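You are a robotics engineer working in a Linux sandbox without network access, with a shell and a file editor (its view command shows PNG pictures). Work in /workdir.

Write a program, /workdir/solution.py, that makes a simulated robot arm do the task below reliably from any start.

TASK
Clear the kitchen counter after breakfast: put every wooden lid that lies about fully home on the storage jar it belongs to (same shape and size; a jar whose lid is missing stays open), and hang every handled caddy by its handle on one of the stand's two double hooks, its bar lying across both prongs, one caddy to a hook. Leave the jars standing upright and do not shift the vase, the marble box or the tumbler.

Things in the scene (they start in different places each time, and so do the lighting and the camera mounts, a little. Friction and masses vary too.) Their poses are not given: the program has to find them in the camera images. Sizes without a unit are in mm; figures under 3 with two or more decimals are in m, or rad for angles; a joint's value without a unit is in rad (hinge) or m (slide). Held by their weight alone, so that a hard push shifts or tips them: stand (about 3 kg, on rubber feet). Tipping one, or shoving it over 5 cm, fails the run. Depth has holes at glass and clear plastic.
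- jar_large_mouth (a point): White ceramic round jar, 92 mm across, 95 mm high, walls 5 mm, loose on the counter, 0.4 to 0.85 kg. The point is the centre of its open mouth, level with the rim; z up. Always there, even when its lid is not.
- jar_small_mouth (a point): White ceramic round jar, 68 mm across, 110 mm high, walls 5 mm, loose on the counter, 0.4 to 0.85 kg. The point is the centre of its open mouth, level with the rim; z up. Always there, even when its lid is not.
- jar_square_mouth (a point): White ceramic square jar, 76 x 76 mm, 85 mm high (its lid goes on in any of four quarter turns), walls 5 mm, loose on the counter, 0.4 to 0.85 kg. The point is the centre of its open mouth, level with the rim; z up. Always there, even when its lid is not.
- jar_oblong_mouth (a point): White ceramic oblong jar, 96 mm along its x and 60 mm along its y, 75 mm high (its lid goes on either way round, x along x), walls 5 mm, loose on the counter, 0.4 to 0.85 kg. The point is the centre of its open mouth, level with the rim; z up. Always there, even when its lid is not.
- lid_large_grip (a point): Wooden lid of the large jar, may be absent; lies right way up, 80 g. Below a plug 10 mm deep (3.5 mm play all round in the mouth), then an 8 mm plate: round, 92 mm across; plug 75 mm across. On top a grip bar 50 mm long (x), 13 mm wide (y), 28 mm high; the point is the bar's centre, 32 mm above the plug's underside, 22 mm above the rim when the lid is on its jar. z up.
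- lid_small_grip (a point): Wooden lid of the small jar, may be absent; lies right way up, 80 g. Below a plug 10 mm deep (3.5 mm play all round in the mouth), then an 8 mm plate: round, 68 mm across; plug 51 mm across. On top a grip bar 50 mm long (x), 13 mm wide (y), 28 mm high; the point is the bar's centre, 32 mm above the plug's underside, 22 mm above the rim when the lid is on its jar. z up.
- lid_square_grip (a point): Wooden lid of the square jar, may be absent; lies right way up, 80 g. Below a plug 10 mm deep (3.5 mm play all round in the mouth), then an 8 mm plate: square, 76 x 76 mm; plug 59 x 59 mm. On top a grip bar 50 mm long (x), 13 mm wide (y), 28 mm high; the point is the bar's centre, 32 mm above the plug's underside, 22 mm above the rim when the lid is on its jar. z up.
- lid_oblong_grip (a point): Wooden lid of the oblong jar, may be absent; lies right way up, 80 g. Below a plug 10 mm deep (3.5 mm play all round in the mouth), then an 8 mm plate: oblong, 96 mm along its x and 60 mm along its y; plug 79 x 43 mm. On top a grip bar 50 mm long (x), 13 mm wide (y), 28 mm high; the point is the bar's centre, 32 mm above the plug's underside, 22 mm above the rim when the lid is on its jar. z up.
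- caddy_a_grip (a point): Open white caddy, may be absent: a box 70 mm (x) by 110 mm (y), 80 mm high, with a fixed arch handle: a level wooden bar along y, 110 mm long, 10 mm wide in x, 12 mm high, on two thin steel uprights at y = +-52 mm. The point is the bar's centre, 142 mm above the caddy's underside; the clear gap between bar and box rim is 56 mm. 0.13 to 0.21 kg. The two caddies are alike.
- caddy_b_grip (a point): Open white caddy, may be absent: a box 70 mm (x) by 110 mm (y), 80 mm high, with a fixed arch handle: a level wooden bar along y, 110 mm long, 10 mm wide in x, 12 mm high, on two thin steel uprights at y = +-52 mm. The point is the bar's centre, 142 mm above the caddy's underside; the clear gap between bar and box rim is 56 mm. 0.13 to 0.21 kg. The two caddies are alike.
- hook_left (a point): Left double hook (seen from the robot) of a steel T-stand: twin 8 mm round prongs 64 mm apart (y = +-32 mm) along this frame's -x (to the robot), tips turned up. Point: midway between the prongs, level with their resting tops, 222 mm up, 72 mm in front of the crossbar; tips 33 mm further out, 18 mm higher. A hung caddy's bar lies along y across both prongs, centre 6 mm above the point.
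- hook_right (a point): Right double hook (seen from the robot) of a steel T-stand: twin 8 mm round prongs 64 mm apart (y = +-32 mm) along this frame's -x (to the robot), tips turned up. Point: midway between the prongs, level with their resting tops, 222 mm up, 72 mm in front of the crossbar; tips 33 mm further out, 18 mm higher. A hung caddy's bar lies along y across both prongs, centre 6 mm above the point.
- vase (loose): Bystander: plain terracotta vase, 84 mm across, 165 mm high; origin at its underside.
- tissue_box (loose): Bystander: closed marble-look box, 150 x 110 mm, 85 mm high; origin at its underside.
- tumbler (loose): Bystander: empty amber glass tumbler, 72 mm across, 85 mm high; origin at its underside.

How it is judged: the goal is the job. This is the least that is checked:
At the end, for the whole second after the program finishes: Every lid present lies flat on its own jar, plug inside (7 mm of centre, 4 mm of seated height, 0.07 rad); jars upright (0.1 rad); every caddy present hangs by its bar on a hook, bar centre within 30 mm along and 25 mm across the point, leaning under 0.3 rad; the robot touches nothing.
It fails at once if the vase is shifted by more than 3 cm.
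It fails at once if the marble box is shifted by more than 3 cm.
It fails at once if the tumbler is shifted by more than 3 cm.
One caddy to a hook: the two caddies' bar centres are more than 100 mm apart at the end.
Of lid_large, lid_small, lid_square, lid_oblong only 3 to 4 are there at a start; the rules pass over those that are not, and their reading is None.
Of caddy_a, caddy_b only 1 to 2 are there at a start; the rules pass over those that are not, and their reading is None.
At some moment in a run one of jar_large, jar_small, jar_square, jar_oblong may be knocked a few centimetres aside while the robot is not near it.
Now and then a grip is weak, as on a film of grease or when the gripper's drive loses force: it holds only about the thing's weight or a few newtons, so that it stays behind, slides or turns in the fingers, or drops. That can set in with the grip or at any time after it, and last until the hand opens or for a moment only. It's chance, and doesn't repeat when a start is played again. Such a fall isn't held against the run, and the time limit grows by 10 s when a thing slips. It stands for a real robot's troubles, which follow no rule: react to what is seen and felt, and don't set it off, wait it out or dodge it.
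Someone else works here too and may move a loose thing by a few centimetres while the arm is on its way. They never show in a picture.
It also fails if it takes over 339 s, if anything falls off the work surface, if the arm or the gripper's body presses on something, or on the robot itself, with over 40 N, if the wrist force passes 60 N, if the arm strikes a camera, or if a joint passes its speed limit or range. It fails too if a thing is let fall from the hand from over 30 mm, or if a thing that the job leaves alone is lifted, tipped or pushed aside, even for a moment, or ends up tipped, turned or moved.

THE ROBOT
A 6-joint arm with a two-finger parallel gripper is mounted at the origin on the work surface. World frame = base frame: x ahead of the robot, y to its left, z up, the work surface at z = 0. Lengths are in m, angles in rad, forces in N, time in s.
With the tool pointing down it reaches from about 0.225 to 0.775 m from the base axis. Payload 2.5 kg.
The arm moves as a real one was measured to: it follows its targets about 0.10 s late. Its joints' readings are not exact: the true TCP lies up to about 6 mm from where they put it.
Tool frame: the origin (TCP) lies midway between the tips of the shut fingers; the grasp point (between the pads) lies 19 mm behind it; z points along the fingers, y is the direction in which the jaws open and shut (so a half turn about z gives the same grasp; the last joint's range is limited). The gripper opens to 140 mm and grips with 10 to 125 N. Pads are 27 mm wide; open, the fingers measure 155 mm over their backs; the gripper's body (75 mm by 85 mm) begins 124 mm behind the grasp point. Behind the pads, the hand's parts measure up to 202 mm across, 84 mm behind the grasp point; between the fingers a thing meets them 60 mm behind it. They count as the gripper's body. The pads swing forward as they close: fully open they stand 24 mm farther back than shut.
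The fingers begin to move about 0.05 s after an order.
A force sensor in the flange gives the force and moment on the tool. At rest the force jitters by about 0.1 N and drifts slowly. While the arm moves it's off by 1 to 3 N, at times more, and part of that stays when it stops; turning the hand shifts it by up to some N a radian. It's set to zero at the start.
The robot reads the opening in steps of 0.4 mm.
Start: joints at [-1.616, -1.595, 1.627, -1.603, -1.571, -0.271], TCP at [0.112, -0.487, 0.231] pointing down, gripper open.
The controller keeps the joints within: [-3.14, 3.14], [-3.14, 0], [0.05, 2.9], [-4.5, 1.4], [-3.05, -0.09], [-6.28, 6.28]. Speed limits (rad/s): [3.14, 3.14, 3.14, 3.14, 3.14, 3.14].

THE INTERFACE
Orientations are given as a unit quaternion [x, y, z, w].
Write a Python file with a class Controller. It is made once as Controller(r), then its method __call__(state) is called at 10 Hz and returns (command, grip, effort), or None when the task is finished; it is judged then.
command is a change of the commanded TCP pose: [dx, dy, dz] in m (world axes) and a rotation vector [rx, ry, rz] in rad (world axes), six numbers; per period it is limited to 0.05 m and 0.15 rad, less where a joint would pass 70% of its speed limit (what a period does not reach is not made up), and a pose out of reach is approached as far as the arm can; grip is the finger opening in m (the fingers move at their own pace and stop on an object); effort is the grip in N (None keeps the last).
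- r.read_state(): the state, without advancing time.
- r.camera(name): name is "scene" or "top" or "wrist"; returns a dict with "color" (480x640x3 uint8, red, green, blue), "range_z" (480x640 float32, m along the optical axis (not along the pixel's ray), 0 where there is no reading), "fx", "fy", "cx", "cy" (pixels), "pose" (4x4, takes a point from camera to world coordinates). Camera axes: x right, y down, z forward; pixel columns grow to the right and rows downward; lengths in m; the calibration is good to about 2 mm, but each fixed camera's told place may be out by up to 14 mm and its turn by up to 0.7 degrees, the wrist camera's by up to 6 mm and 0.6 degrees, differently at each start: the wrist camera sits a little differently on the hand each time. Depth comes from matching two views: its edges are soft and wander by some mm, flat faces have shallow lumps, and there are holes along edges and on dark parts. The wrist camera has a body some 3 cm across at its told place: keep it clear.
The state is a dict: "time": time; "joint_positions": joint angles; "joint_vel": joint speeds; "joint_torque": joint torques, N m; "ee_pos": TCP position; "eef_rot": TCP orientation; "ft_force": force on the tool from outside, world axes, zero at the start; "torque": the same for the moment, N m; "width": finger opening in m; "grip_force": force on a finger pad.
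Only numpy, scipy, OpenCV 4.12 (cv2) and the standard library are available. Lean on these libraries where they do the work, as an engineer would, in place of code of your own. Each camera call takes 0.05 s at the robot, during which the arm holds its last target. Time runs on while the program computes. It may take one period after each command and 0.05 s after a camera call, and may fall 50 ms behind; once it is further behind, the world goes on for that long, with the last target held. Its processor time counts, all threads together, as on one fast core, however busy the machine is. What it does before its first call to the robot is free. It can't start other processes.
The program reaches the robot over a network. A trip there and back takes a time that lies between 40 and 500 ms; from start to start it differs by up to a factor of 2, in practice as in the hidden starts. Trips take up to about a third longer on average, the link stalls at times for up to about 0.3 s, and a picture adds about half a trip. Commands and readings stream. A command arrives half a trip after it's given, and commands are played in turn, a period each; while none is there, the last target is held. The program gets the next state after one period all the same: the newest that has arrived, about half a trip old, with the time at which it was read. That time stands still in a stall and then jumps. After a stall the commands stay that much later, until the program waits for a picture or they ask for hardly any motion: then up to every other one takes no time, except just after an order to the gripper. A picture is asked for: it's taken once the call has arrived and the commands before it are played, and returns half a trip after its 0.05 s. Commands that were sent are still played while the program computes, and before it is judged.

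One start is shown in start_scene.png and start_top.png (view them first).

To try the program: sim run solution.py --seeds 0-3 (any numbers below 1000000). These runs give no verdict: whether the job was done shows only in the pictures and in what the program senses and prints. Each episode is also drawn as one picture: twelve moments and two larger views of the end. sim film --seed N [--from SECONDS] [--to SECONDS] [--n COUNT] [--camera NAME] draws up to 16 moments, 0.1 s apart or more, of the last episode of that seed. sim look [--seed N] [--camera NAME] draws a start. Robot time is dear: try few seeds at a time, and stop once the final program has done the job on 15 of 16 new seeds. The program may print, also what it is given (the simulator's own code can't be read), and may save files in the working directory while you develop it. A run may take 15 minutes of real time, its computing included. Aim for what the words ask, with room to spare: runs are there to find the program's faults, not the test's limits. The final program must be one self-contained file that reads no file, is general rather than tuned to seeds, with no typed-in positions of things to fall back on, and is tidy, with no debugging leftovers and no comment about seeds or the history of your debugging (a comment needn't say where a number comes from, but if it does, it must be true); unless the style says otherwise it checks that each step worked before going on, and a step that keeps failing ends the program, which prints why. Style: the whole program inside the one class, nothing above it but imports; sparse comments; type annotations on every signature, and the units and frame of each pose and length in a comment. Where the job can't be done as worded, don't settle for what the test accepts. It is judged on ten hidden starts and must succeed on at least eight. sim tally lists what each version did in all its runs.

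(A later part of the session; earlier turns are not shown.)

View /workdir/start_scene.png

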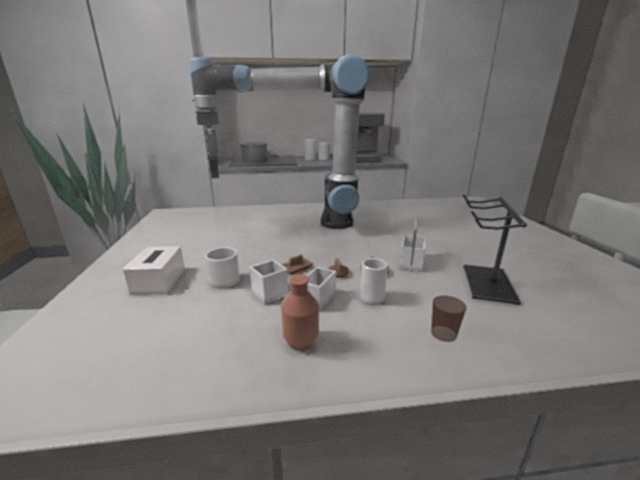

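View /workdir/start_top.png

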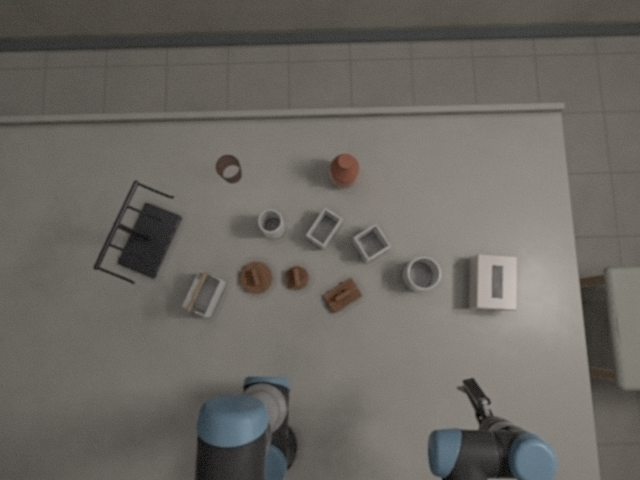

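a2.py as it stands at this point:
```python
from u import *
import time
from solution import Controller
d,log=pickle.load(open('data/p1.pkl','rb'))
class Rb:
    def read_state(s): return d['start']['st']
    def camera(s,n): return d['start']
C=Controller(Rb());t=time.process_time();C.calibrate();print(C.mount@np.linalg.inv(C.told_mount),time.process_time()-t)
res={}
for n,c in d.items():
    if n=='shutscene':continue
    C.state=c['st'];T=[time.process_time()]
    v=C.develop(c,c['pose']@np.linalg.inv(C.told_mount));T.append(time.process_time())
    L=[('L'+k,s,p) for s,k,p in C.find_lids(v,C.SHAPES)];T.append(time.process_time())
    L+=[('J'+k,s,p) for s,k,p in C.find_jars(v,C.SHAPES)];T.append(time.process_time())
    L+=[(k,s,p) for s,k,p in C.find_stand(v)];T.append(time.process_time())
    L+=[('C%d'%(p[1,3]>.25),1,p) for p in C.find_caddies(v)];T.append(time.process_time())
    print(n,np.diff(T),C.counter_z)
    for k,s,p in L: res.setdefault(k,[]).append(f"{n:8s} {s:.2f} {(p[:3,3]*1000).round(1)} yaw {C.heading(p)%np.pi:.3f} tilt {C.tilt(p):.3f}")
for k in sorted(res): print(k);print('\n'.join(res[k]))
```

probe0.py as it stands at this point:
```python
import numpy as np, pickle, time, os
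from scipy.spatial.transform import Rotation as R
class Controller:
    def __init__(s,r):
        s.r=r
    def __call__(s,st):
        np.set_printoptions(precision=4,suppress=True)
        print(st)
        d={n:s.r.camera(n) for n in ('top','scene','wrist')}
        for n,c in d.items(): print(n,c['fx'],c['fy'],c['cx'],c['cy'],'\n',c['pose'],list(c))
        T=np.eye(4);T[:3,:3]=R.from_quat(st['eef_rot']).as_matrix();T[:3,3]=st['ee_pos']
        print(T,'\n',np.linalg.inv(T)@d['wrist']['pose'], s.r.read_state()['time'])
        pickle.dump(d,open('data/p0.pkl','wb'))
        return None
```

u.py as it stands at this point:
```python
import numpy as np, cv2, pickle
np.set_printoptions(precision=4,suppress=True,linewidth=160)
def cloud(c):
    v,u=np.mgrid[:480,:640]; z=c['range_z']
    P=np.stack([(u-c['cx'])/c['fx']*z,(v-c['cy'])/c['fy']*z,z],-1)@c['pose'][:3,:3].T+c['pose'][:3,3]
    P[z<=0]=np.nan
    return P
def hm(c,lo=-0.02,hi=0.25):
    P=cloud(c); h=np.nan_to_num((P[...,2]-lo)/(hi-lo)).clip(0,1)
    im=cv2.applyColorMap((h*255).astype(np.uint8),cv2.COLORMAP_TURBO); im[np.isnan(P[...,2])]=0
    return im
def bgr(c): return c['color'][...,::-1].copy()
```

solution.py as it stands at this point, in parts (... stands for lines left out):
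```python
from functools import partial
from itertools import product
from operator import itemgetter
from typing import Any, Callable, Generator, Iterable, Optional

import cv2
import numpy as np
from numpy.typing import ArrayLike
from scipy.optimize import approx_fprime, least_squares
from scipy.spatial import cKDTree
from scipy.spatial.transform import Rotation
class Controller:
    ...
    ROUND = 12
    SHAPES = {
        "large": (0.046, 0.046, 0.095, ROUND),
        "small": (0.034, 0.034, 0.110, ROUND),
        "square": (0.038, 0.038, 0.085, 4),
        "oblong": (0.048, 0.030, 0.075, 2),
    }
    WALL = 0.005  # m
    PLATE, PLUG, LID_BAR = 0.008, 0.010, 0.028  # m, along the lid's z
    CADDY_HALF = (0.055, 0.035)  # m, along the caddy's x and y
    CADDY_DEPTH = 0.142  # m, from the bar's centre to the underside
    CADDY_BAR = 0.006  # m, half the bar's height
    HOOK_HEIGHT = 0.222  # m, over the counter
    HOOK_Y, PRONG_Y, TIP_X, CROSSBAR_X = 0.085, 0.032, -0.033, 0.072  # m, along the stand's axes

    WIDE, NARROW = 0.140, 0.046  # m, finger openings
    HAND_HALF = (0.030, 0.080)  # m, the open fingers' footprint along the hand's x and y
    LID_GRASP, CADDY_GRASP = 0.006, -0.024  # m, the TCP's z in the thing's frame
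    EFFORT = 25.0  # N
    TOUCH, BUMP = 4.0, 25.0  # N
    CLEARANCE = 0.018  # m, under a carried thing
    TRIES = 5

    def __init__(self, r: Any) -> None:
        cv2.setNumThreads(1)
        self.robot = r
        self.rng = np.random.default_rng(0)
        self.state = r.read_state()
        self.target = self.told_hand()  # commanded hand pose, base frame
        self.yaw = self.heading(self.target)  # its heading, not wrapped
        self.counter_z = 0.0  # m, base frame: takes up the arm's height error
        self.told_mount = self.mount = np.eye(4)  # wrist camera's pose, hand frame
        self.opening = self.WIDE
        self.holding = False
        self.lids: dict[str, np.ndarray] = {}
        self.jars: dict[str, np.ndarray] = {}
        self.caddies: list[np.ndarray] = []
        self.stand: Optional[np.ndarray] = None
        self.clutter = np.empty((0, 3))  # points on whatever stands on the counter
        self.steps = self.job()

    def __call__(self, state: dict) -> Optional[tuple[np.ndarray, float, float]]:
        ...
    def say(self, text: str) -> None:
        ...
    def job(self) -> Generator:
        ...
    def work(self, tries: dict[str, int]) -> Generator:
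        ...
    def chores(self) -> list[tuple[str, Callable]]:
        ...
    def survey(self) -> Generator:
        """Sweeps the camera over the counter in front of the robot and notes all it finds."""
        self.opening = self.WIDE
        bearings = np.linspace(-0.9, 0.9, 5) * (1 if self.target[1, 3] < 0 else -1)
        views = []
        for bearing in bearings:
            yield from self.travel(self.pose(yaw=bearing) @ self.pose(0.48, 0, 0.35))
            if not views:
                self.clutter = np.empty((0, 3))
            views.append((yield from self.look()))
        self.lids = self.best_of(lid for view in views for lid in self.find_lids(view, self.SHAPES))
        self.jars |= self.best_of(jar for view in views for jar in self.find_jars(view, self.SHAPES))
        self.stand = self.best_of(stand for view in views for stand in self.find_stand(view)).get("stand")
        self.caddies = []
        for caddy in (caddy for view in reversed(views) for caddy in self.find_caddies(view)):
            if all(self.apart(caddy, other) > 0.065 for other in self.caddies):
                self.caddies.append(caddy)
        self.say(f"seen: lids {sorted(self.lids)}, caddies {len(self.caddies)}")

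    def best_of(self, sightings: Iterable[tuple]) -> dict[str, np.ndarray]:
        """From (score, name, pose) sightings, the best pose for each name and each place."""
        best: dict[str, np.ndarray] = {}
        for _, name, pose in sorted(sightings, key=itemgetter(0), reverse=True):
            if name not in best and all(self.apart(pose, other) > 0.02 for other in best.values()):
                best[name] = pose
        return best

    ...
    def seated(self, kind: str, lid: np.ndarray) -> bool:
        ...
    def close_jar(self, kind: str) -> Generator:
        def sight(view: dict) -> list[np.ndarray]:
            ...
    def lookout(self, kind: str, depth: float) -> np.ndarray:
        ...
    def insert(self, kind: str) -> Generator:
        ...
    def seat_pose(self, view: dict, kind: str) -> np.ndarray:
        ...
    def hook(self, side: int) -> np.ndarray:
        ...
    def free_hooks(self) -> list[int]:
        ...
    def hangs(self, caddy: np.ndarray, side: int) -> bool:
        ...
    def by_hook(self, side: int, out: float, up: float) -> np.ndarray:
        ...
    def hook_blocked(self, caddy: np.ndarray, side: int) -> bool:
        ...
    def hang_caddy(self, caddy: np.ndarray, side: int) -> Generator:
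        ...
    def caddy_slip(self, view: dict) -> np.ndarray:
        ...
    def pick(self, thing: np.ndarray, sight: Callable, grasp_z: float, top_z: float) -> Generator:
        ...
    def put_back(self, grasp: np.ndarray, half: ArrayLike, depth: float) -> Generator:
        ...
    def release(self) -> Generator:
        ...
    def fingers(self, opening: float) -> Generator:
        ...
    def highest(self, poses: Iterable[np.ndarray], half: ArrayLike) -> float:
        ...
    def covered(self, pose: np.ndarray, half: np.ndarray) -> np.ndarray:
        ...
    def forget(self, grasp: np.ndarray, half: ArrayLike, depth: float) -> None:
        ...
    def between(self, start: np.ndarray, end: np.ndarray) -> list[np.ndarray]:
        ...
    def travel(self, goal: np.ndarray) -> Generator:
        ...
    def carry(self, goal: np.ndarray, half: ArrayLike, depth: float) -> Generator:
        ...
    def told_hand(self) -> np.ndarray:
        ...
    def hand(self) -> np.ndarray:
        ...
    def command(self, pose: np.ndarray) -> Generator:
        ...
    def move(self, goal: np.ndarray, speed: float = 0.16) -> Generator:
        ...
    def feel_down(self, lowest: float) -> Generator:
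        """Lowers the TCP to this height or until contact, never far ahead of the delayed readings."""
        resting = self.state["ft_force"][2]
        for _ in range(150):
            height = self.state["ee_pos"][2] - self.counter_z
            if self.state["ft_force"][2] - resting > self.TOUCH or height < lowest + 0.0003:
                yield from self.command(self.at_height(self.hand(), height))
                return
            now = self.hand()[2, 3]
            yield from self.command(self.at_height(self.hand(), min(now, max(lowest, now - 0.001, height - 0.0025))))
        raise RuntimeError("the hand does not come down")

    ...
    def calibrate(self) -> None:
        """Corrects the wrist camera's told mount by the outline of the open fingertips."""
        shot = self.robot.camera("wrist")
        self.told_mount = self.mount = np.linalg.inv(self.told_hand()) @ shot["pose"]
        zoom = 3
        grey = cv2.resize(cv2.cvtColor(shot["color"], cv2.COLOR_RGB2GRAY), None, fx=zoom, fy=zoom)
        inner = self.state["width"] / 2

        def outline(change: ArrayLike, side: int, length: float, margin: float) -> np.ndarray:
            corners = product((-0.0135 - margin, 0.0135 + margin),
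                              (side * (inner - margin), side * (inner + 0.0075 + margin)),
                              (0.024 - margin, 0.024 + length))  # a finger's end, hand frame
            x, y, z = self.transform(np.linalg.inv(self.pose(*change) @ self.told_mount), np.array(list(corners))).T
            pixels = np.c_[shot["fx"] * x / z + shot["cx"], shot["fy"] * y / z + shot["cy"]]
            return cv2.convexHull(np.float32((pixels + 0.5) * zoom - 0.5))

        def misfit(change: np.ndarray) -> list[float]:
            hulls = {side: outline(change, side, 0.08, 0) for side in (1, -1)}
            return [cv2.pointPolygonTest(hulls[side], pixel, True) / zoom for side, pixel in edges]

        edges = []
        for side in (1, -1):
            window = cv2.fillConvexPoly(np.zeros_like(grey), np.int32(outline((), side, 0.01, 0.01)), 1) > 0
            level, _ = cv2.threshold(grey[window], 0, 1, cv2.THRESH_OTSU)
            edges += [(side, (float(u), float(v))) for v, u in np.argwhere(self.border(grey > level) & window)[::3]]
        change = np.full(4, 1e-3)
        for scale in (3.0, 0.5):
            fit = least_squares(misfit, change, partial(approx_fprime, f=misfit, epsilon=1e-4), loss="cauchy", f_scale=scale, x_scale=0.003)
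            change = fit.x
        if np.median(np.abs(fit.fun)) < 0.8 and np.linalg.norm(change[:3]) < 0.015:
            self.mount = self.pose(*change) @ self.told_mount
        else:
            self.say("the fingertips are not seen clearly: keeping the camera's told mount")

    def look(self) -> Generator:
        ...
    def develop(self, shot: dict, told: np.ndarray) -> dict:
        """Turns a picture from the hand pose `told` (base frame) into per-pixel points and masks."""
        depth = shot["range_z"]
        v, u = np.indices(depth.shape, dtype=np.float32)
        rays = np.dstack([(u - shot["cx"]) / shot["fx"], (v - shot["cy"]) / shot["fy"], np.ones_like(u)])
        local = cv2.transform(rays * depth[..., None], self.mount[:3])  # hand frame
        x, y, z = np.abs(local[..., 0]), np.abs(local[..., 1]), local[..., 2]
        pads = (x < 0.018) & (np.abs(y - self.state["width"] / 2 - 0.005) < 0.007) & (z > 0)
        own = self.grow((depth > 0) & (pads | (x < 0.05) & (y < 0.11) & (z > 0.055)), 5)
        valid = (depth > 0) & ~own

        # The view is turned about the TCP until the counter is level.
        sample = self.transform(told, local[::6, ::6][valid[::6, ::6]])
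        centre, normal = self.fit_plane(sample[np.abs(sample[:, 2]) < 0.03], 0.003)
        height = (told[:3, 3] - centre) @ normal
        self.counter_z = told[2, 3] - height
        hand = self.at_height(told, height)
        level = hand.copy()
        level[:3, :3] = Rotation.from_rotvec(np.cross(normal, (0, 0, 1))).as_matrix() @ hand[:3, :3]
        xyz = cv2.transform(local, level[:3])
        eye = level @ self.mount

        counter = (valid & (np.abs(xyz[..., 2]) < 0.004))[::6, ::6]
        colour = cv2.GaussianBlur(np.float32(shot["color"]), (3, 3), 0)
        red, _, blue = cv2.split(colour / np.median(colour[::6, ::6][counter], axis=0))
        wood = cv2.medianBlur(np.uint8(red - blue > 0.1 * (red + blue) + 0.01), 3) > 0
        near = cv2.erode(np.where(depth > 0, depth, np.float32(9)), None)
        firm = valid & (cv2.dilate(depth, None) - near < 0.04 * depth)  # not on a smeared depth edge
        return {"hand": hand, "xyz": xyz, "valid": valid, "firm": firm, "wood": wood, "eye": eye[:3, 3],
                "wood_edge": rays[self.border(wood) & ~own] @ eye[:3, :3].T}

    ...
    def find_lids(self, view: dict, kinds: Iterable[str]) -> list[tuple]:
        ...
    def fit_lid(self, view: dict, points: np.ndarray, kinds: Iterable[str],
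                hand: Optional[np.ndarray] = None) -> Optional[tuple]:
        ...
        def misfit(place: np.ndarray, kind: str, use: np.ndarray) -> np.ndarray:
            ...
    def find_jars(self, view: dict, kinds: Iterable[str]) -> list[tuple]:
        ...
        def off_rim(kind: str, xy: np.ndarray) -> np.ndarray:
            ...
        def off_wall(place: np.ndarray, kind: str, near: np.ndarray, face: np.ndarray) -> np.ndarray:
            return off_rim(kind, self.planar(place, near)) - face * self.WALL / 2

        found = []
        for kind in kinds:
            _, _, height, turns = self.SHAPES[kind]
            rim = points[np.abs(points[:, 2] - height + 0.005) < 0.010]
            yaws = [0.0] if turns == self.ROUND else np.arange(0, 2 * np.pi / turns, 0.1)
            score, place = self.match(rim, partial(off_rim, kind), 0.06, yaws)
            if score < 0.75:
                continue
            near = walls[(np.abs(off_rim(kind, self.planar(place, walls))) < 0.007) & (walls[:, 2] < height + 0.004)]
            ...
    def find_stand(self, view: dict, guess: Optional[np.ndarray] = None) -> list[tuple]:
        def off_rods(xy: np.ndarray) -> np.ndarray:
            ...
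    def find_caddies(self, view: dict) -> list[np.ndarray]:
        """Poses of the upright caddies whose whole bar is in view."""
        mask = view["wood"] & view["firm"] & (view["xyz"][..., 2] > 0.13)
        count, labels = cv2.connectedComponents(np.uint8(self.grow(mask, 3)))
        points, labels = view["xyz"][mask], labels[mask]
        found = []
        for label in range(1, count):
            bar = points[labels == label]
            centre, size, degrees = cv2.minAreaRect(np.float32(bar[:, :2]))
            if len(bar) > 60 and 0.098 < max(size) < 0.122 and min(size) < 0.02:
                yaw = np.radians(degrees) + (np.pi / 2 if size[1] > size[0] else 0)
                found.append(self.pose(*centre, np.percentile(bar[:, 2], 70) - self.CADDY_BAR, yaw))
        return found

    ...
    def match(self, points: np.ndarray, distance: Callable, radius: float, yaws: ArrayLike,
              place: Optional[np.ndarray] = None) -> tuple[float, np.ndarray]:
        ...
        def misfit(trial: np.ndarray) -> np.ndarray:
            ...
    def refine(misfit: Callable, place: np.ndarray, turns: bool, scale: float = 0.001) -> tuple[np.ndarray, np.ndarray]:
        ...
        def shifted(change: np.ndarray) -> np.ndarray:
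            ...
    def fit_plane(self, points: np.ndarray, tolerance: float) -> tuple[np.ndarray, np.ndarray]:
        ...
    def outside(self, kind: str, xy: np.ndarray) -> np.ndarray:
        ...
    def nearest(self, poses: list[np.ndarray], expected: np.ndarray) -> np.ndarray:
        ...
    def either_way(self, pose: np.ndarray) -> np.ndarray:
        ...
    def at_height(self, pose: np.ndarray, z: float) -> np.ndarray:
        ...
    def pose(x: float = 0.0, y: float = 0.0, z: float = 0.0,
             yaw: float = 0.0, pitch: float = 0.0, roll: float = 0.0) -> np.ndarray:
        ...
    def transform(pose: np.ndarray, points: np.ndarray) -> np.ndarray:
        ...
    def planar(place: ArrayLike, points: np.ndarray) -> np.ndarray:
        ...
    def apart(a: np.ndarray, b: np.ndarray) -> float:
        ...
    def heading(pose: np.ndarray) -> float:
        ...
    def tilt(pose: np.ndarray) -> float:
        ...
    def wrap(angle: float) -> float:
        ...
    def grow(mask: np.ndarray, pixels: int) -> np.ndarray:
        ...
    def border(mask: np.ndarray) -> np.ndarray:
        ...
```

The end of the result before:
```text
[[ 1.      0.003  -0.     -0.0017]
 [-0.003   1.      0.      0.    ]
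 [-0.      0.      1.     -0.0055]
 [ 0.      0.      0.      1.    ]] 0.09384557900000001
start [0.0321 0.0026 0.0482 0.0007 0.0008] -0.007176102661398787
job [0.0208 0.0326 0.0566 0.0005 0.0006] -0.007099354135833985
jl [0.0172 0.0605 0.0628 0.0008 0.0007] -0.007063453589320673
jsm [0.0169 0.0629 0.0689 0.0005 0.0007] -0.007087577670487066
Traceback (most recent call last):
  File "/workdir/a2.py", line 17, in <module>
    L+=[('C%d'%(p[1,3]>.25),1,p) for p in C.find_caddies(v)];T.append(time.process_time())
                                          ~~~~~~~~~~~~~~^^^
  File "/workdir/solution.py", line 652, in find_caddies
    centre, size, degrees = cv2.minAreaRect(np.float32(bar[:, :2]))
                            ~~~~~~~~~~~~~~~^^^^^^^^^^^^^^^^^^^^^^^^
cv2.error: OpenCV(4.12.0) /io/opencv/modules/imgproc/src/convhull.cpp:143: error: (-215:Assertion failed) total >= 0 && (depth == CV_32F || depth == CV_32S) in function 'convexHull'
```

```bash
cd /workdir; python3 - <<'E'
s=open('solution.py').read()
s=s.replace("count, labels = cv2.connectedComponents","_, labels = cv2.connectedComponents").replace("for label in range(1, count):","for label in np.flatnonzero(np.bincount(labels) > 60):").replace("if len(bar) > 60 and 0.098","if 0.098")
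open('solution.py','w').write(s)
E
OMP_NUM_THREADS=1 python3 a2.py
```

```text
[[ 1.      0.003  -0.     -0.0017]
 [-0.003   1.      0.      0.    ]
 [-0.      0.      1.     -0.0055]
 [ 0.      0.      0.      1.    ]] 0.08603802999999999
start [0.0298 0.0025 0.0445 0.0006 0.0008] -0.007176102661398787
job [0.022  0.0331 0.0526 0.0005 0.0007] -0.007099354135833985
jl [0.0136 0.0594 0.0629 0.0004 0.0006] -0.007063453589320673
jsm [0.0131 0.0607 0.0703 0.0008 0.0007] -0.007087577670487066
Traceback (most recent call last):
  File "/workdir/a2.py", line 17, in <module>
    L+=[('C%d'%(p[1,3]>.25),1,p) for p in C.find_caddies(v)];T.append(time.process_time())
                                          ~~~~~~~~~~~~~~^^^
  File "/workdir/solution.py", line 652, in find_caddies
    centre, size, degrees = cv2.minAreaRect(np.float32(bar[:, :2]))
                            ~~~~~~~~~~~~~~~^^^^^^^^^^^^^^^^^^^^^^^^
cv2.error: OpenCV(4.12.0) /io/opencv/modules/imgproc/src/convhull.cpp:143: error: (-215:Assertion failed) total >= 0 && (depth == CV_32F || depth == CV_32S) in function 'convexHull'
```

```bash
cd /workdir; sed -i 's/cv2.minAreaRect(np.float32(bar\[:, :2\]))/cv2.minAreaRect(bar[:, :2].astype(np.float32))/' solution.py
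OMP_NUM_THREADS=1 python3 a2.py
```

```text
[[ 1.      0.003  -0.     -0.0017]
 [-0.003   1.      0.      0.    ]
 [-0.      0.      1.     -0.0055]
 [ 0.      0.      0.      1.    ]] 0.08578899900000003
start [0.028  0.0022 0.0403 0.0004 0.0006] -0.007176102661398787
job [0.0195 0.0302 0.0523 0.0005 0.0006] -0.007099354135833985
jl [0.0136 0.0575 0.0617 0.0004 0.0006] -0.007063453589320673
jsm [0.0123 0.0586 0.0645 0.0004 0.0006] -0.007087577670487066
jsq [0.0142 0.0356 0.0546 0.0004 0.0011] -0.007065023312207874
lsq [0.0132 0.0697 0.033  0.0004 0.0016] -0.006680651551139366
lsq2 [0.0129 0.0631 0.0264 0.0004 0.001 ] -0.006445372023300602
lob [0.0132 0.0558 0.0525 0.0004 0.0006] -0.006751363872243649
lob2 [0.013  0.0696 0.0581 0.0003 0.0006] -0.006727501200039926
lob3 [0.0124 0.0536 0.0442 0.0004 0.0006] -0.006764954803044149
lsm [0.0128 0.0834 0.0227 0.0004 0.0006] -0.006620021223796457
wide [0.0135 0.0608 0.059  0.089  0.0015] -0.007146887388628342
stand [0.014  0.0214 0.052  0.1416 0.0015] -0.007412483470919051
stand2 [0.0143 0.0213 0.0345 0.1472 0.0018] -0.0074738368398531985
ca [0.0143 0.0023 0.0766 0.125  0.0017] -0.007033789646583022
cb [0.0136 0.0412 0.0497 0.0852 0.0018] -0.006856734924459762
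lsq3 [0.0139 0.0876 0.0382 0.0004 0.0014] -0.006974908172478672
half [0.0151 0.0391 0.0646 0.0006 0.0012] -0.006489235817149164
shut [0.0146 0.0224 0.0624 0.0005 0.0012] -0.006512560528688774
C0
lsq      1.00 [414.6 190.  142.3] yaw 2.263 tilt 0.000
wide     1.00 [414.4 189.7 142.2] yaw 2.264 tilt 0.000
stand    1.00 [417.  185.3 141.8] yaw 2.251 tilt 0.000
stand2   1.00 [416.5 184.9 141.7] yaw 2.289 tilt 0.000
cb       1.00 [416.5 187.8 142.3] yaw 2.259 tilt 0.000
lsq3     1.00 [415.6 186.4 142.5] yaw 2.255 tilt 0.000
C1
stand    1.00 [352.5 321.5 142.1] yaw 3.083 tilt 0.000
stand2   1.00 [350.8 320.  142.1] yaw 3.063 tilt 0.000
ca       1.00 [349.1 323.6 142.3] yaw 3.078 tilt 0.000
cb       1.00 [348.3 324.3 142.1] yaw 3.060 tilt 0.000
Jlarge
start    0.97 [ 412.  -605.9   95. ] yaw 0.000 tilt 0.000
job      1.00 [ 540.  -293.4   95. ] yaw 0.000 tilt 0.000
jl       1.00 [ 541.1 -295.1   95. ] yaw 0.000 tilt 0.000
jsm      1.00 [ 542.6 -296.4   95. ] yaw 0.000 tilt 0.000
jsq      0.86 [ 544.1 -297.1   95. ] yaw 0.000 tilt 0.000
lob2     1.00 [ 542.9 -294.7   95. ] yaw 0.000 tilt 0.000
wide     1.00 [ 546.2 -295.7   95. ] yaw 0.000 tilt 0.000
Joblong
job      1.00 [ 453.8 -428.5   75. ] yaw 2.885 tilt 0.000
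jl       1.00 [ 455.1 -429.4   75. ] yaw 2.882 tilt 0.000
jsm      1.00 [ 456.4 -431.2   75. ] yaw 2.874 tilt 0.000
wide     1.00 [ 459.7 -430.1   75. ] yaw 2.876 tilt 0.000
Jsmall
jl       1.00 [ 617.2 -160.8  110. ] yaw 0.000 tilt 0.000
jsm      1.00 [ 618.6 -163.   110. ] yaw 0.000 tilt 0.000
jsq      1.00 [ 620. -163.  110.] yaw 0.000 tilt 0.000
lob      1.00 [ 618.8 -160.9  110. ] yaw 0.000 tilt 0.000
lob3     0.85 [ 618.8 -161.1  110. ] yaw 0.000 tilt 0.000
wide     1.00 [ 621.9 -161.7  110. ] yaw 0.000 tilt 0.000
stand    0.98 [ 625.  -163.8  110. ] yaw 0.000 tilt 0.000
ca       1.00 [ 624.5 -161.2  110. ] yaw 0.000 tilt 0.000
half     0.80 [ 619.9 -161.5  110. ] yaw 0.000 tilt 0.000
shut     1.00 [ 619.9 -161.6  110. ] yaw 0.000 tilt 0.000
Jsquare
start    1.00 [ 406.  -604.3   85. ] yaw 0.129 tilt 0.000
job      0.99 [ 410.4 -603.2   85. ] yaw 0.127 tilt 0.000
jsm      1.00 [623.4   6.9  85. ] yaw 0.119 tilt 0.000
jsq      1.00 [625.5   5.9  85. ] yaw 0.119 tilt 0.000
lsq      0.77 [424.9 175.9  85. ] yaw 0.697 tilt 0.000
lob2     1.00 [624.    8.4  85. ] yaw 0.121 tilt 0.000
lob3     1.00 [624.4   8.5  85. ] yaw 0.124 tilt 0.000
wide     1.00 [627.5   7.3  85. ] yaw 0.126 tilt 0.000
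stand    0.99 [630.1   6.   85. ] yaw 0.124 tilt 0.000
stand2   1.00 [631.6   5.8  85. ] yaw 0.113 tilt 0.000
ca       1.00 [630.    8.8  85. ] yaw 0.126 tilt 0.000
cb       1.00 [628.2   7.9  85. ] yaw 0.117 tilt 0.000
lsq3     1.00 [626.1   7.8  85. ] yaw 0.120 tilt 0.000
half     1.00 [625.1   8.2  85. ] yaw 0.121 tilt 0.000
shut     1.00 [625.    8.1  85. ] yaw 0.119 tilt 0.000
Llarge
job      1.00 [ 340.1 -295.5   18. ] yaw 2.998 tilt 0.002
jl       0.83 [ 341.3 -297.2   18. ] yaw 3.013 tilt 0.006
lsq      1.00 [ 344.7 -296.3   18.1] yaw 2.980 tilt 0.003
lob2     0.58 [ 342.1 -296.6   18.1] yaw 2.929 tilt 0.007
lsm      1.00 [ 342.5 -294.7   18. ] yaw 2.988 tilt 0.003
wide     1.00 [ 345.8 -297.7   18. ] yaw 2.980 tilt 0.007
Loblong
jsm      1.00 [457.3 -82.6  18. ] yaw 2.722 tilt 0.003
jsq      0.98 [459.1 -83.1  18. ] yaw 2.720 tilt 0.004
lsq      1.00 [459.1 -80.3  18. ] yaw 2.725 tilt 0.004
lsq2     0.92 [458.7 -80.9  18.1] yaw 2.726 tilt 0.002
lob      1.00 [457.9 -81.1  18.1] yaw 2.722 tilt 0.003
lob2     1.00 [457.9 -81.1  18.1] yaw 2.723 tilt 0.005
lob3     1.00 [457.7 -81.3  18.1] yaw 2.723 tilt 0.005
lsm      0.98 [457.2 -79.1  18. ] yaw 2.720 tilt 0.002
wide     1.00 [460.6 -81.5  17.8] yaw 2.721 tilt 0.003
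cb       0.52 [460.7 -81.6  18.7] yaw 2.729 tilt 0.031
lsq3     1.00 [459.  -81.8  18. ] yaw 2.728 tilt 0.004
half     0.56 [458.6 -81.4  18.2] yaw 2.730 tilt 0.007
Lsmall
job      0.58 [ 413.5 -211.7   18.6] yaw 0.626 tilt 0.034
jl       0.96 [ 413.1 -212.9   17.9] yaw 0.554 tilt 0.003
jsm      0.77 [ 413.6 -214.6   17.8] yaw 0.531 tilt 0.002
lsq      0.94 [ 415.9 -212.7   17.9] yaw 0.539 tilt 0.006
lsq2     0.81 [ 415.1 -213.4   17.9] yaw 0.531 tilt 0.005
lob      1.00 [ 415.2 -212.5   17.9] yaw 0.539 tilt 0.002
lob2     0.77 [ 413.9 -213.    18. ] yaw 0.568 tilt 0.008
lob3     0.94 [ 414.3 -213.6   17.9] yaw 0.554 tilt 0.003
lsm      1.00 [ 414.2 -210.7   17.9] yaw 0.552 tilt 0.004
wide     1.00 [ 417.  -213.5   17.9] yaw 0.594 tilt 0.004
lsq3     0.83 [ 416.1 -214.5   17.9] yaw 0.545 tilt 0.005
Lsquare
jl       0.48 [451.6 -69.8  18.2] yaw 2.717 tilt 0.012
jsm      0.54 [462.5  28.4  17.9] yaw 1.302 tilt 0.007
jsq      1.00 [463.   27.4  17.9] yaw 1.315 tilt 0.005
lsq      1.00 [462.9  29.9  17.9] yaw 1.316 tilt 0.003
lsq2     1.00 [462.6  29.6  17.9] yaw 1.315 tilt 0.002
lob      0.85 [461.6  30.   17.9] yaw 1.303 tilt 0.003
lob2     0.75 [461.1  30.2  17.8] yaw 1.312 tilt 0.001
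lob3     1.00 [461.8  29.3  18. ] yaw 1.308 tilt 0.003
lsm      0.96 [460.6  32.2  17.9] yaw 1.301 tilt 0.003
wide     1.00 [464.1  28.8  17.7] yaw 1.314 tilt 0.002
cb       0.88 [464.4  28.9  17.9] yaw 1.327 tilt 0.002
lsq3     1.00 [463.1  28.6  17.8] yaw 1.315 tilt 0.004
half     0.88 [462.4  29.   17.9] yaw 1.312 tilt 0.001
shut     0.88 [462.4  28.8  17.9] yaw 1.316 tilt 0.002
stand
stand    1.00 [553.4 305.7 222. ] yaw 0.997 tilt 0.000
stand2   0.97 [553.6 305.1 222. ] yaw 0.997 tilt 0.000
```

```bash
cd /workdir; python3 - <<'E'
s=open('solution.py').read()
s=s.replace("""            if score < 0.75:
                continue
""","""            off = off_rim(kind, self.planar(place, rim))
            if score < 0.75 or np.sum(np.abs(off) < 0.005) < 0.75 * np.sum(off < 0.012):
                continue
""")
s=s.replace("""        self.jars |= self.best_of(jar for view in views for jar in self.find_jars(view, self.SHAPES))
""","""        jars = [(view, jar) for view in views for jar in self.find_jars(view, self.SHAPES)]
        self.jars |= self.best_of(jar for _, jar in jars)
        self.untwist(jars)
""")
s=s.replace("""    def best_of(""",'''    def untwist(self, jars: list[tuple]) -> None:
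        """Corrects the hand's heading so that a jar seen from two places comes out in one."""
        twists = []
        for (view, (_, name, jar)), (other_view, (_, other_name, other)) in combinations(jars, 2):
            if name == other_name and self.apart(jar, other) < 0.012:
                twists.append((complex(*(jar - other)[:2, 3]) / complex(*(view["hand"] - other_view["hand"])[:2, 3])).imag)
        if len(twists) >= 3:
            self.twist += np.median(twists)

    def best_of(''')
s=s.replace("import product","import combinations, product")
s=s.replace("""        self.told_mount = self.mount = np.eye(4)""","""        self.twist = 0.0  # rad, about z: takes up its heading error
        self.told_mount = self.mount = np.eye(4)""")
s=s.replace("np.cross(normal, (0, 0, 1))).as","np.cross(normal, (0, 0, 1)) + (0, 0, self.twist)).as")
open('solution.py','w').write(s)
E
(sed 's/^class Controller/class Base/' solution.py; cat <<'E'

class Controller(Base):
    def job(s):
        s.calibrate(); print((s.mount@np.linalg.inv(s.told_mount))[:3,3]*1000)
        s.opening=0.013
        yield from s.move(s.at_height(s.hand(),0.04)); yield from s.look()
        yield from s.move(s.at_height(s.hand(),0.009)); yield from s.look()
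        for c in s.feel_down(-0.008):
            print(round(s.state['time'],2),round(s.hand()[2,3]*1000,1),round((s.state['ee_pos'][2]-s.counter_z)*1000,1),s.state['ft_force'][2].round(1),end=' | '); yield c
        for i in range(6):
            print(s.state['ft_force'][2].round(1),end=' '); yield np.zeros(6)
        print(s.counter_z)
E
) > probe2.py; sim run probe2.py --seeds 3-6
```

```text
seed 3: ran (6.33 s)
  peaks (forces smoothed over 0.04 s; joint_speed as a share of its limit): {'wrist_N': 45.08, 'joint_speed': 0.21}; upsets: ['lid_large was moved 25 mm at 1.3 s']
  printed:
    [-1.73265727  0.04954601 -5.46568235]
    3.19 7.8 8.8 0.2 | 3.29 6.8 8.8 0.2 | 3.39 6.2 8.7 0.3 | 3.49 5.5 8.0 0.4 | 3.59 4.5 7.0 0.1 | 3.69 3.9 6.4 -0.0 | 3.79 3.1 5.6 0.1 | 3.89 2.3 4.8 0.1 | 3.99 1.5 4.0 -0.1 | 4.09 0.8 3.3 0.5 | 4.19 2.7 2.7 16.7 | 34.7 37.5 5.5 4.0 4.2 4.2 -0.006250642899205626
       4.9 s  finished: every lid is seen seated and every caddy is seen hanging
seed 4: ran (6.12 s, 0.05 s of it while the program computed)
  peaks (forces smoothed over 0.04 s; joint_speed as a share of its limit): {'wrist_N': 56.83, 'joint_speed': 0.21}
  printed:
       0.0 s  the fingertips are not seen clearly: keeping the camera's told mount
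    [-1.38777878e-14  1.73472348e-15  2.77555756e-14]
    3.07 8.0 9.0 0.4 | 3.16 7.0 9.0 0.6 | 3.27 6.2 8.7 0.6 | 3.37 5.3 7.8 0.8 | 3.47 4.4 6.9 0.4 | 3.57 3.6 6.1 0.8 | 3.67 2.7 5.2 0.2 | 3.77 1.7 4.2 0.4 | 3.87 0.9 3.4 0.5 | 3.97 2.9 2.9 23.8 | 23.8 23.8 49.2 9.7 4.7 5.1 -0.006513590276889971
       4.7 s  finished: every lid is seen seated and every caddy is seen hanging
seed 5: ran (6.32 s, 0.05 s of it while the program computed)
  peaks (forces smoothed over 0.04 s; joint_speed as a share of its limit): {'wrist_N': 53.12, 'joint_speed': 0.21}
  printed:
    [-5.59354739  1.63712836  0.11994835]
    3.11 7.9 8.9 0.4 | 3.21 6.9 8.9 0.3 | 3.32 6.1 8.6 0.7 | 3.42 5.3 7.8 0.3 | 3.51 4.4 6.9 -0.0 | 3.61 3.6 6.1 0.4 | 3.68 2.9 5.4 0.4 | 3.81 1.9 4.4 0.3 | 3.91 1.1 3.6 0.4 | 4.01 0.4 2.9 0.6 | 4.11 -0.5 2.0 1.0 | 4.21 1.7 1.7 25.9 | 43.8 37.4 6.1 5.7 6.1 6.0 -0.005336251402976366
       4.9 s  finished: every lid is seen seated and every caddy is seen hanging
seed 6: ran (6.55 s)
  peaks (forces smoothed over 0.04 s; joint_speed as a share of its limit): {'wrist_N': 48.17, 'joint_speed': 0.21}
  printed:
    [-0.65512272  1.64016152 -6.79789095]
    3.21 7.9 8.9 0.5 | 3.31 6.9 8.9 0.4 | 3.41 6.3 8.8 0.5 | 3.51 5.7 8.2 0.4 | 3.61 4.7 7.2 0.4 | 3.7 4.1 6.6 0.2 | 3.81 3.3 5.8 0.5 | 3.91 2.5 5.0 0.1 | 4.01 1.8 4.3 0.0 | 4.11 1.0 3.5 0.6 | 4.2 0.3 2.8 0.4 | 4.3 -0.5 2.0 0.6 | 4.41 1.6 1.6 18.2 | 35.6 43.1 7.7 4.1 4.5 4.4 -0.005134156371355093
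       5.1 s  finished: every lid is seen seated and every caddy is seen hanging
seed 3 drawn, picture: /workdir/pics/film_6_3.png
seed 4 drawn, picture: /workdir/pics/film_6_4.png
seed 5 drawn, picture: /workdir/pics/film_6_5.png
seed 6 drawn, picture: /workdir/pics/film_6_6.png
4 run
```

```bash
cd /workdir; cat > probe0.py <<'E'
import pickle, time
class Controller:
    def __init__(s,r): s.r=r
    def __call__(s,st):
        c=s.r.camera('wrist'); c['st']=st
        pickle.dump(c,open('data/w_%.3f.pkl'%c['fx'],'wb')); print(c['fx'])
E
sim run probe0.py --seeds 4-9 | grep -v peaks; cat > a3.py <<'E'
from u import *
import glob
src=open('solution.py').read().replace("        if np.median(np.abs(fit.fun))","        self.dbg=(edges,[outline(change,s,.08,0) for s in (1,-1)],grey);print(change,np.median(np.abs(fit.fun)))\n        if np.median(np.abs(fit.fun))")
exec(src);ims=[]
for f in sorted(glob.glob('data/w_*')):
    c=pickle.load(open(f,'rb'));print(f)
    class Rb:
        def read_state(s): return c['st']
        def camera(s,n): return c
    C=Controller(Rb());C.calibrate();e,h,g=C.dbg;g=cv2.cvtColor(g,cv2.COLOR_GRAY2BGR)
    cv2.polylines(g,[np.int32(x.round()) for x in h],True,(0,255,0))
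    for _,(u,v) in e: g[int(v),int(u)]=(0,0,255)
    ims.append(g[720:960,380:1450])
cv2.imwrite('m.png',np.vstack(ims))
E
python3 a3.py
```

View /workdir/m.png

```text
seed 4: ran (1.48 s)
  printed:
    336.6424987189534
seed 5: ran (1.5 s)
  printed:
    336.6424987189534
seed 6: ran (1.56 s)
  printed:
    336.6424987189534
seed 7: ran (1.47 s)
  printed:
    336.6424987189534
seed 8: ran (1.55 s)
  printed:
    336.6424987189534
seed 9: ran (1.55 s)
  printed:
    336.6424987189534
6 run
data/w_336.642.pkl
[ 0.0008 -0.0016 -0.0036  0.0126] 0.3974131452796423
```

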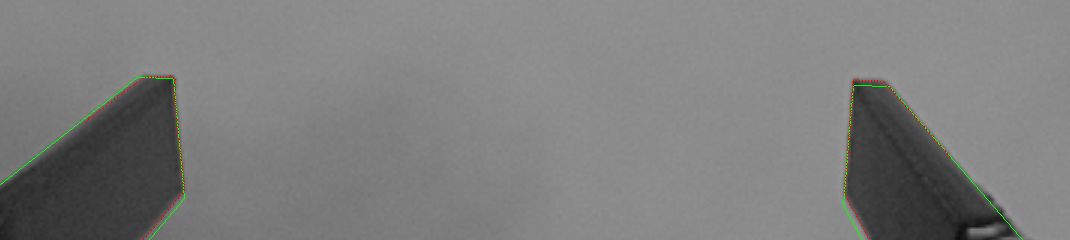

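```bash
cd /workdir; sed -i "s/%c\['fx'\]/%c['color'].mean()/; s/print(c\['fx'\])/print(c['color'].mean())/" probe0.py; sim run probe0.py --seeds 3-6 | grep -v peaks; python3 a3.py
```

View /workdir/m.png

```text
seed 3: ran (1.55 s)
  printed:
    117.965078125
seed 4: ran (1.48 s)
  printed:
    122.10290473090278
seed 5: ran (1.5 s)
  printed:
    125.78479926215277
seed 6: ran (1.56 s)
  printed:
    120.38724500868055
4 run
data/w_117.965.pkl
[-0.0017  0.     -0.0055 -0.0035] 0.4403008346708275
data/w_120.387.pkl
[-0.0007  0.0016 -0.0068 -0.0079] 0.3966145011362223
data/w_122.103.pkl
[-0.0027  0.      0.0018 -0.006 ] 0.8974017755445783
   0.0 s  the fingertips are not seen clearly: keeping the camera's told mount
data/w_125.785.pkl
[-0.0056  0.0016  0.0001 -0.0039] 0.48800628730889994
data/w_336.642.pkl
[ 0.0008 -0.0016 -0.0036  0.0126] 0.3974131452796423
```

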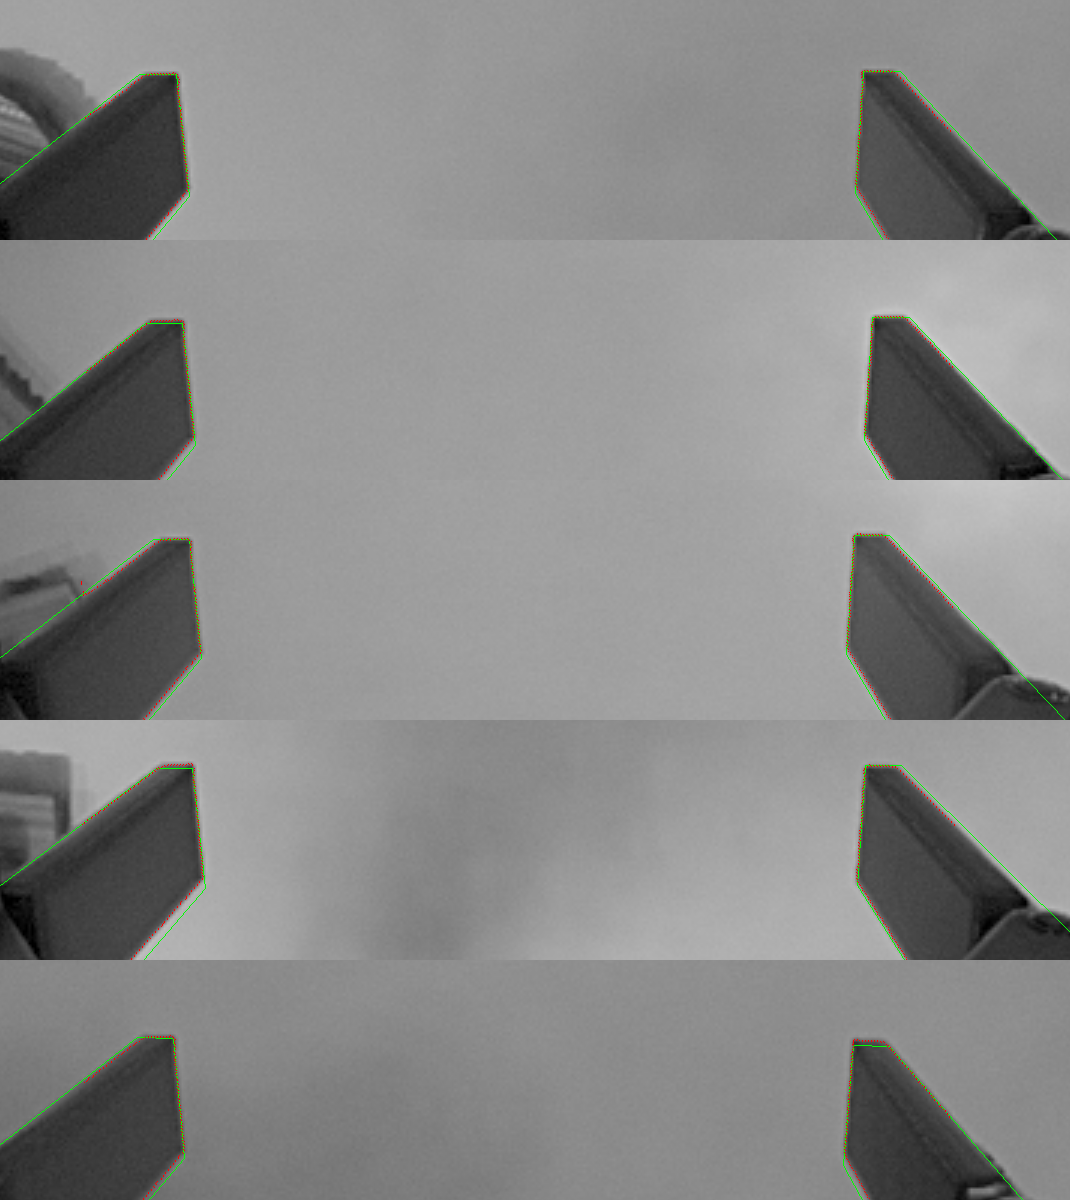

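```bash
cd /workdir; python3 - <<'E'
s=open('solution.py').read()
s=s.replace("""product((-0.0135 - margin, 0.0135 + margin),
                              (side * (inner - margin), side * (inner + 0.0075 + margin)),
                              (0.024 - margin, 0.024 + length))""","""product((-half - margin, half + margin),
                              (side * (inner - margin), side * (inner + thickness + margin)),
                              (tip - margin, tip + length))""")
s=s.replace("""        inner = self.state["width"] / 2
""","""        inner, (half, thickness, tip) = self.state["width"] / 2, self.FINGERTIP
""")
s=s.replace("""    HAND_HALF =""","""    FINGERTIP = (0.0128, 0.0072, 0.0266)  # m, as seen when open: half width, thickness, z in the hand frame
    HAND_HALF =""")
s=s.replace("fit.fun)) < 0.8","fit.fun)) < 1.5").replace("now - 0.001, height - 0.0025","now - 0.0007, height - 0.0014").replace("range(150)","range(200)")
open('solution.py','w').write(s)
E
python3 a3.py
cat > dbg_tail.py <<'E'

import pickle
class Controller(Base):
    def __init__(s,r):
        super().__init__(r); s.shots=[]; s.log=[]; s.tag=None
    def develop(s,shot,told):
        if s.tag is None: s.tag='%06d'%(int(shot['color'].sum())%1000000); print('TAG',s.tag)
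        s.shots.append(dict(shot,told=told,st=s.state,mount=s.mount,twist=s.twist,holding=s.holding))
        return super().develop(shot,told)
    def seat_pose(s,view,kind):
        p=super().seat_pose(view,kind); h=np.linalg.inv(p)@s.jars[kind]@s.pose(z=s.PLATE)
        print('      held',kind,(h[:3,3]*1000).round(1),round(s.tilt(p),3),'shot',len(s.shots)-1); return p
    def caddy_slip(s,view):
        p=super().caddy_slip(view); print('      slip',(p[:3,3]*1000).round(1),'shot',len(s.shots)-1); return p
    def feel_down(s,z):
        f0=s.state['ft_force'];m=np.zeros(3);t=s.state['time']
        for c in super().feel_down(z):
            m=np.maximum(m,abs(s.state['ft_force']-f0)); yield c
        print('      felt',round((s.hand()[2,3]-z)*1000,1),m.round(1),round(s.state['time']-t,1),'twist',round(s.twist,4))
    def __call__(s,st):
        try: c=super().__call__(st)
        except Exception:
            import traceback; print(traceback.format_exc()); c=None
        s.log.append((st,s.target,s.holding,s.opening))
        if c is None: pickle.dump((s.shots,s.log),open(f'data/r_{s.tag}.pkl','wb'))
        return c
E
cat > dbg.sh <<'E'
(sed 's/^class Controller/class Base/' solution.py; cat dbg_tail.py) > dbg.py; sim run dbg.py --seeds $1
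E
df -h . | tail -1; time sh dbg.sh 3
```

```text
data/w_117.965.pkl
[-0.0025  0.     -0.0029 -0.0035] 0.28739036178923266
data/w_120.387.pkl
[-0.0015  0.0016 -0.0042 -0.0049] 0.30008771518176014
data/w_122.103.pkl
[-0.0032  0.      0.0045 -0.0055] 0.28198876074724866
data/w_125.785.pkl
[-0.0065  0.0015  0.0028  0.0035] 0.27166932349621503
data/w_336.642.pkl
[-0.0003 -0.0016 -0.0011  0.0078] 0.32315801307250647
/dev/vda        252G  1.8G   80G   3% /
seed 3: stopped at 108.49 s: the program stopped with an error, or used up its computing time (108.49 s, 0.75 s of it while the program computed)
  peaks (forces smoothed over 0.04 s; joint_speed as a share of its limit): {'wrist_N': 11.59, 'joint_speed': 0.62}; upsets: ['jar_oblong knocked at 34.5 s']
  printed:
    Traceback (most recent call last):
      File "/workdir/dbg.py", line 822, in __call__
        if c is None: pickle.dump((s.shots,s.log),open(f'data/r_{s.tag}.pkl','wb'))
                      ~~~~~~~~~~~^^^^^^^^^^^^^^^^^^^^^^^^^^^^^^^^^^^^^^^^^^^^^^^^^^
    OSError: [Errno 27] File too large
    TAG 759338
       9.0 s  seen: lids ['large', 'oblong', 'small', 'square'], caddies 2
          slip [ 1.9  0.  -0.2] shot 7
          slip [ 1.8  0.  -0.3] shot 8
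          felt 4.2 [0.9 0.8 5.5] 1.3 twist -0.012
      23.8 s  caddy hung: bar at [ 1.1 -0.7  6.7] mm from the hook point
          slip [ 0.1  0.  -0.2] shot 12
          slip [-0.   0.  -0.3] shot 13
          felt 4.2 [1.2 0.7 6. ] 1.3 twist -0.012
      37.8 s  caddy hung: bar at [1.  0.3 6.7] mm from the hook point
          held square [-1.5  0.4 -5.8] 0.0 shot 17
          held square [-0.6  0.1 -5.8] 0.0 shot 18
          felt 2.1 [1.1 0.7 5.6] 3.1 twist -0.012
      53.4 s  square lid seated: 0.6 mm off centre, +0.1 mm high, tilted 0.004 rad
          held large [-0.9  0.4 -5.8] 0.0 shot 22
          held large [-0.9  0.1 -5.8] 0.0 shot 23
          felt 2.3 [0.7 0.4 4.7] 3.1 twist -0.012
      69.3 s  large lid seated: 1.6 mm off centre, +0.3 mm high, tilted 0.003 rad
          held small [-0.5  0.2 -5.9] 0.0 shot 27
          held small [-0.6  0.2 -5.8] 0.0 shot 28
          felt 2.3 [0.9 0.6 4.6] 3.1 twist -0.012
      84.3 s  small lid seated: 1.8 mm off centre, +0.2 mm high, tilted 0.002 rad
          held oblong [-0.7  0.3 -5.8] 0.0 shot 32
          held oblong [-0.7  0.2 -5.8] 0.0 shot 33
          felt 2.3 [1.  0.6 5.4] 3.1 twist -0.012
      99.7 s  oblong lid seated: 1.6 mm off centre, +0.3 mm high, tilted 0.005 rad
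     108.4 s  seen: lids ['large', 'oblong', 'small', 'square'], caddies 1
     108.4 s  stopped: a caddy is not found upright
seed 3 drawn, picture: /workdir/pics/film_17_3.png
1 run

real	1m57.036s
user	0m0.025s
sys	0m0.016s
```

View /workdir/pics/film_17_3.png

```bash
cd /workdir; ls -la data
```

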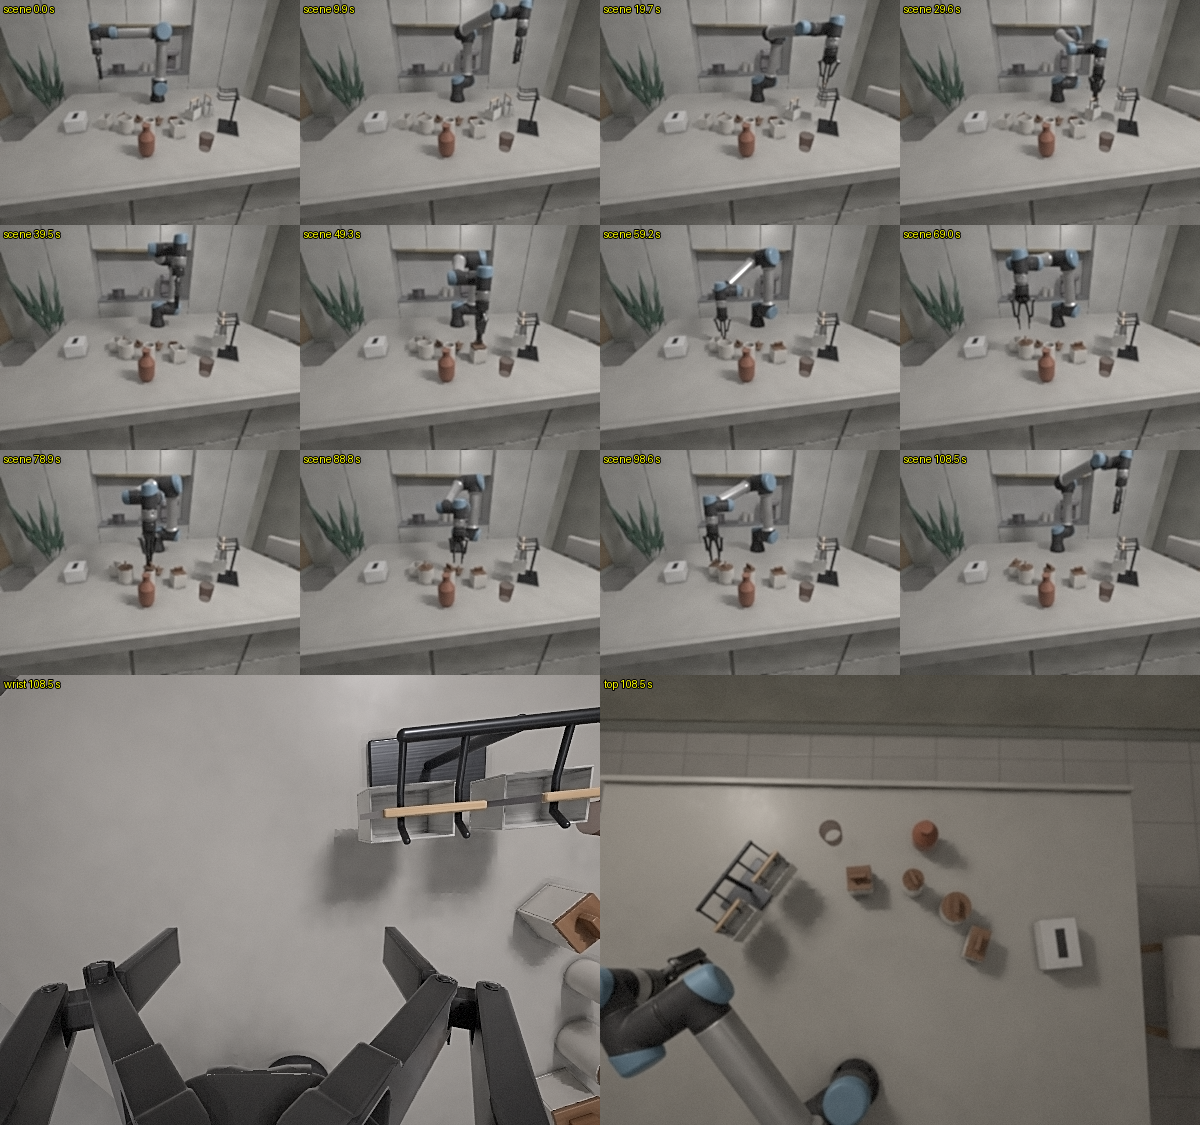

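```text
total 124548
drwxr-xr-x 2 agent agent     4096 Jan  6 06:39 .
drwxr-xr-x 4 agent agent     4096 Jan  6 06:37 ..
-rw-r--r-- 1 agent agent  6452369 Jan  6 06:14 p0.pkl
-rw-r--r-- 1 agent agent 43191233 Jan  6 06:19 p1.pkl
-rw-r--r-- 1 agent agent 67108864 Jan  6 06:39 r_759338.pkl
-rw-r--r-- 1 agent agent  2151533 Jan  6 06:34 w_117.965.pkl
-rw-r--r-- 1 agent agent  2151533 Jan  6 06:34 w_120.387.pkl
-rw-r--r-- 1 agent agent  2151533 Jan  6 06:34 w_122.103.pkl
-rw-r--r-- 1 agent agent  2151533 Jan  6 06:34 w_125.785.pkl
-rw-r--r-- 1 agent agent  2151533 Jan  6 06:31 w_336.642.pkl
```

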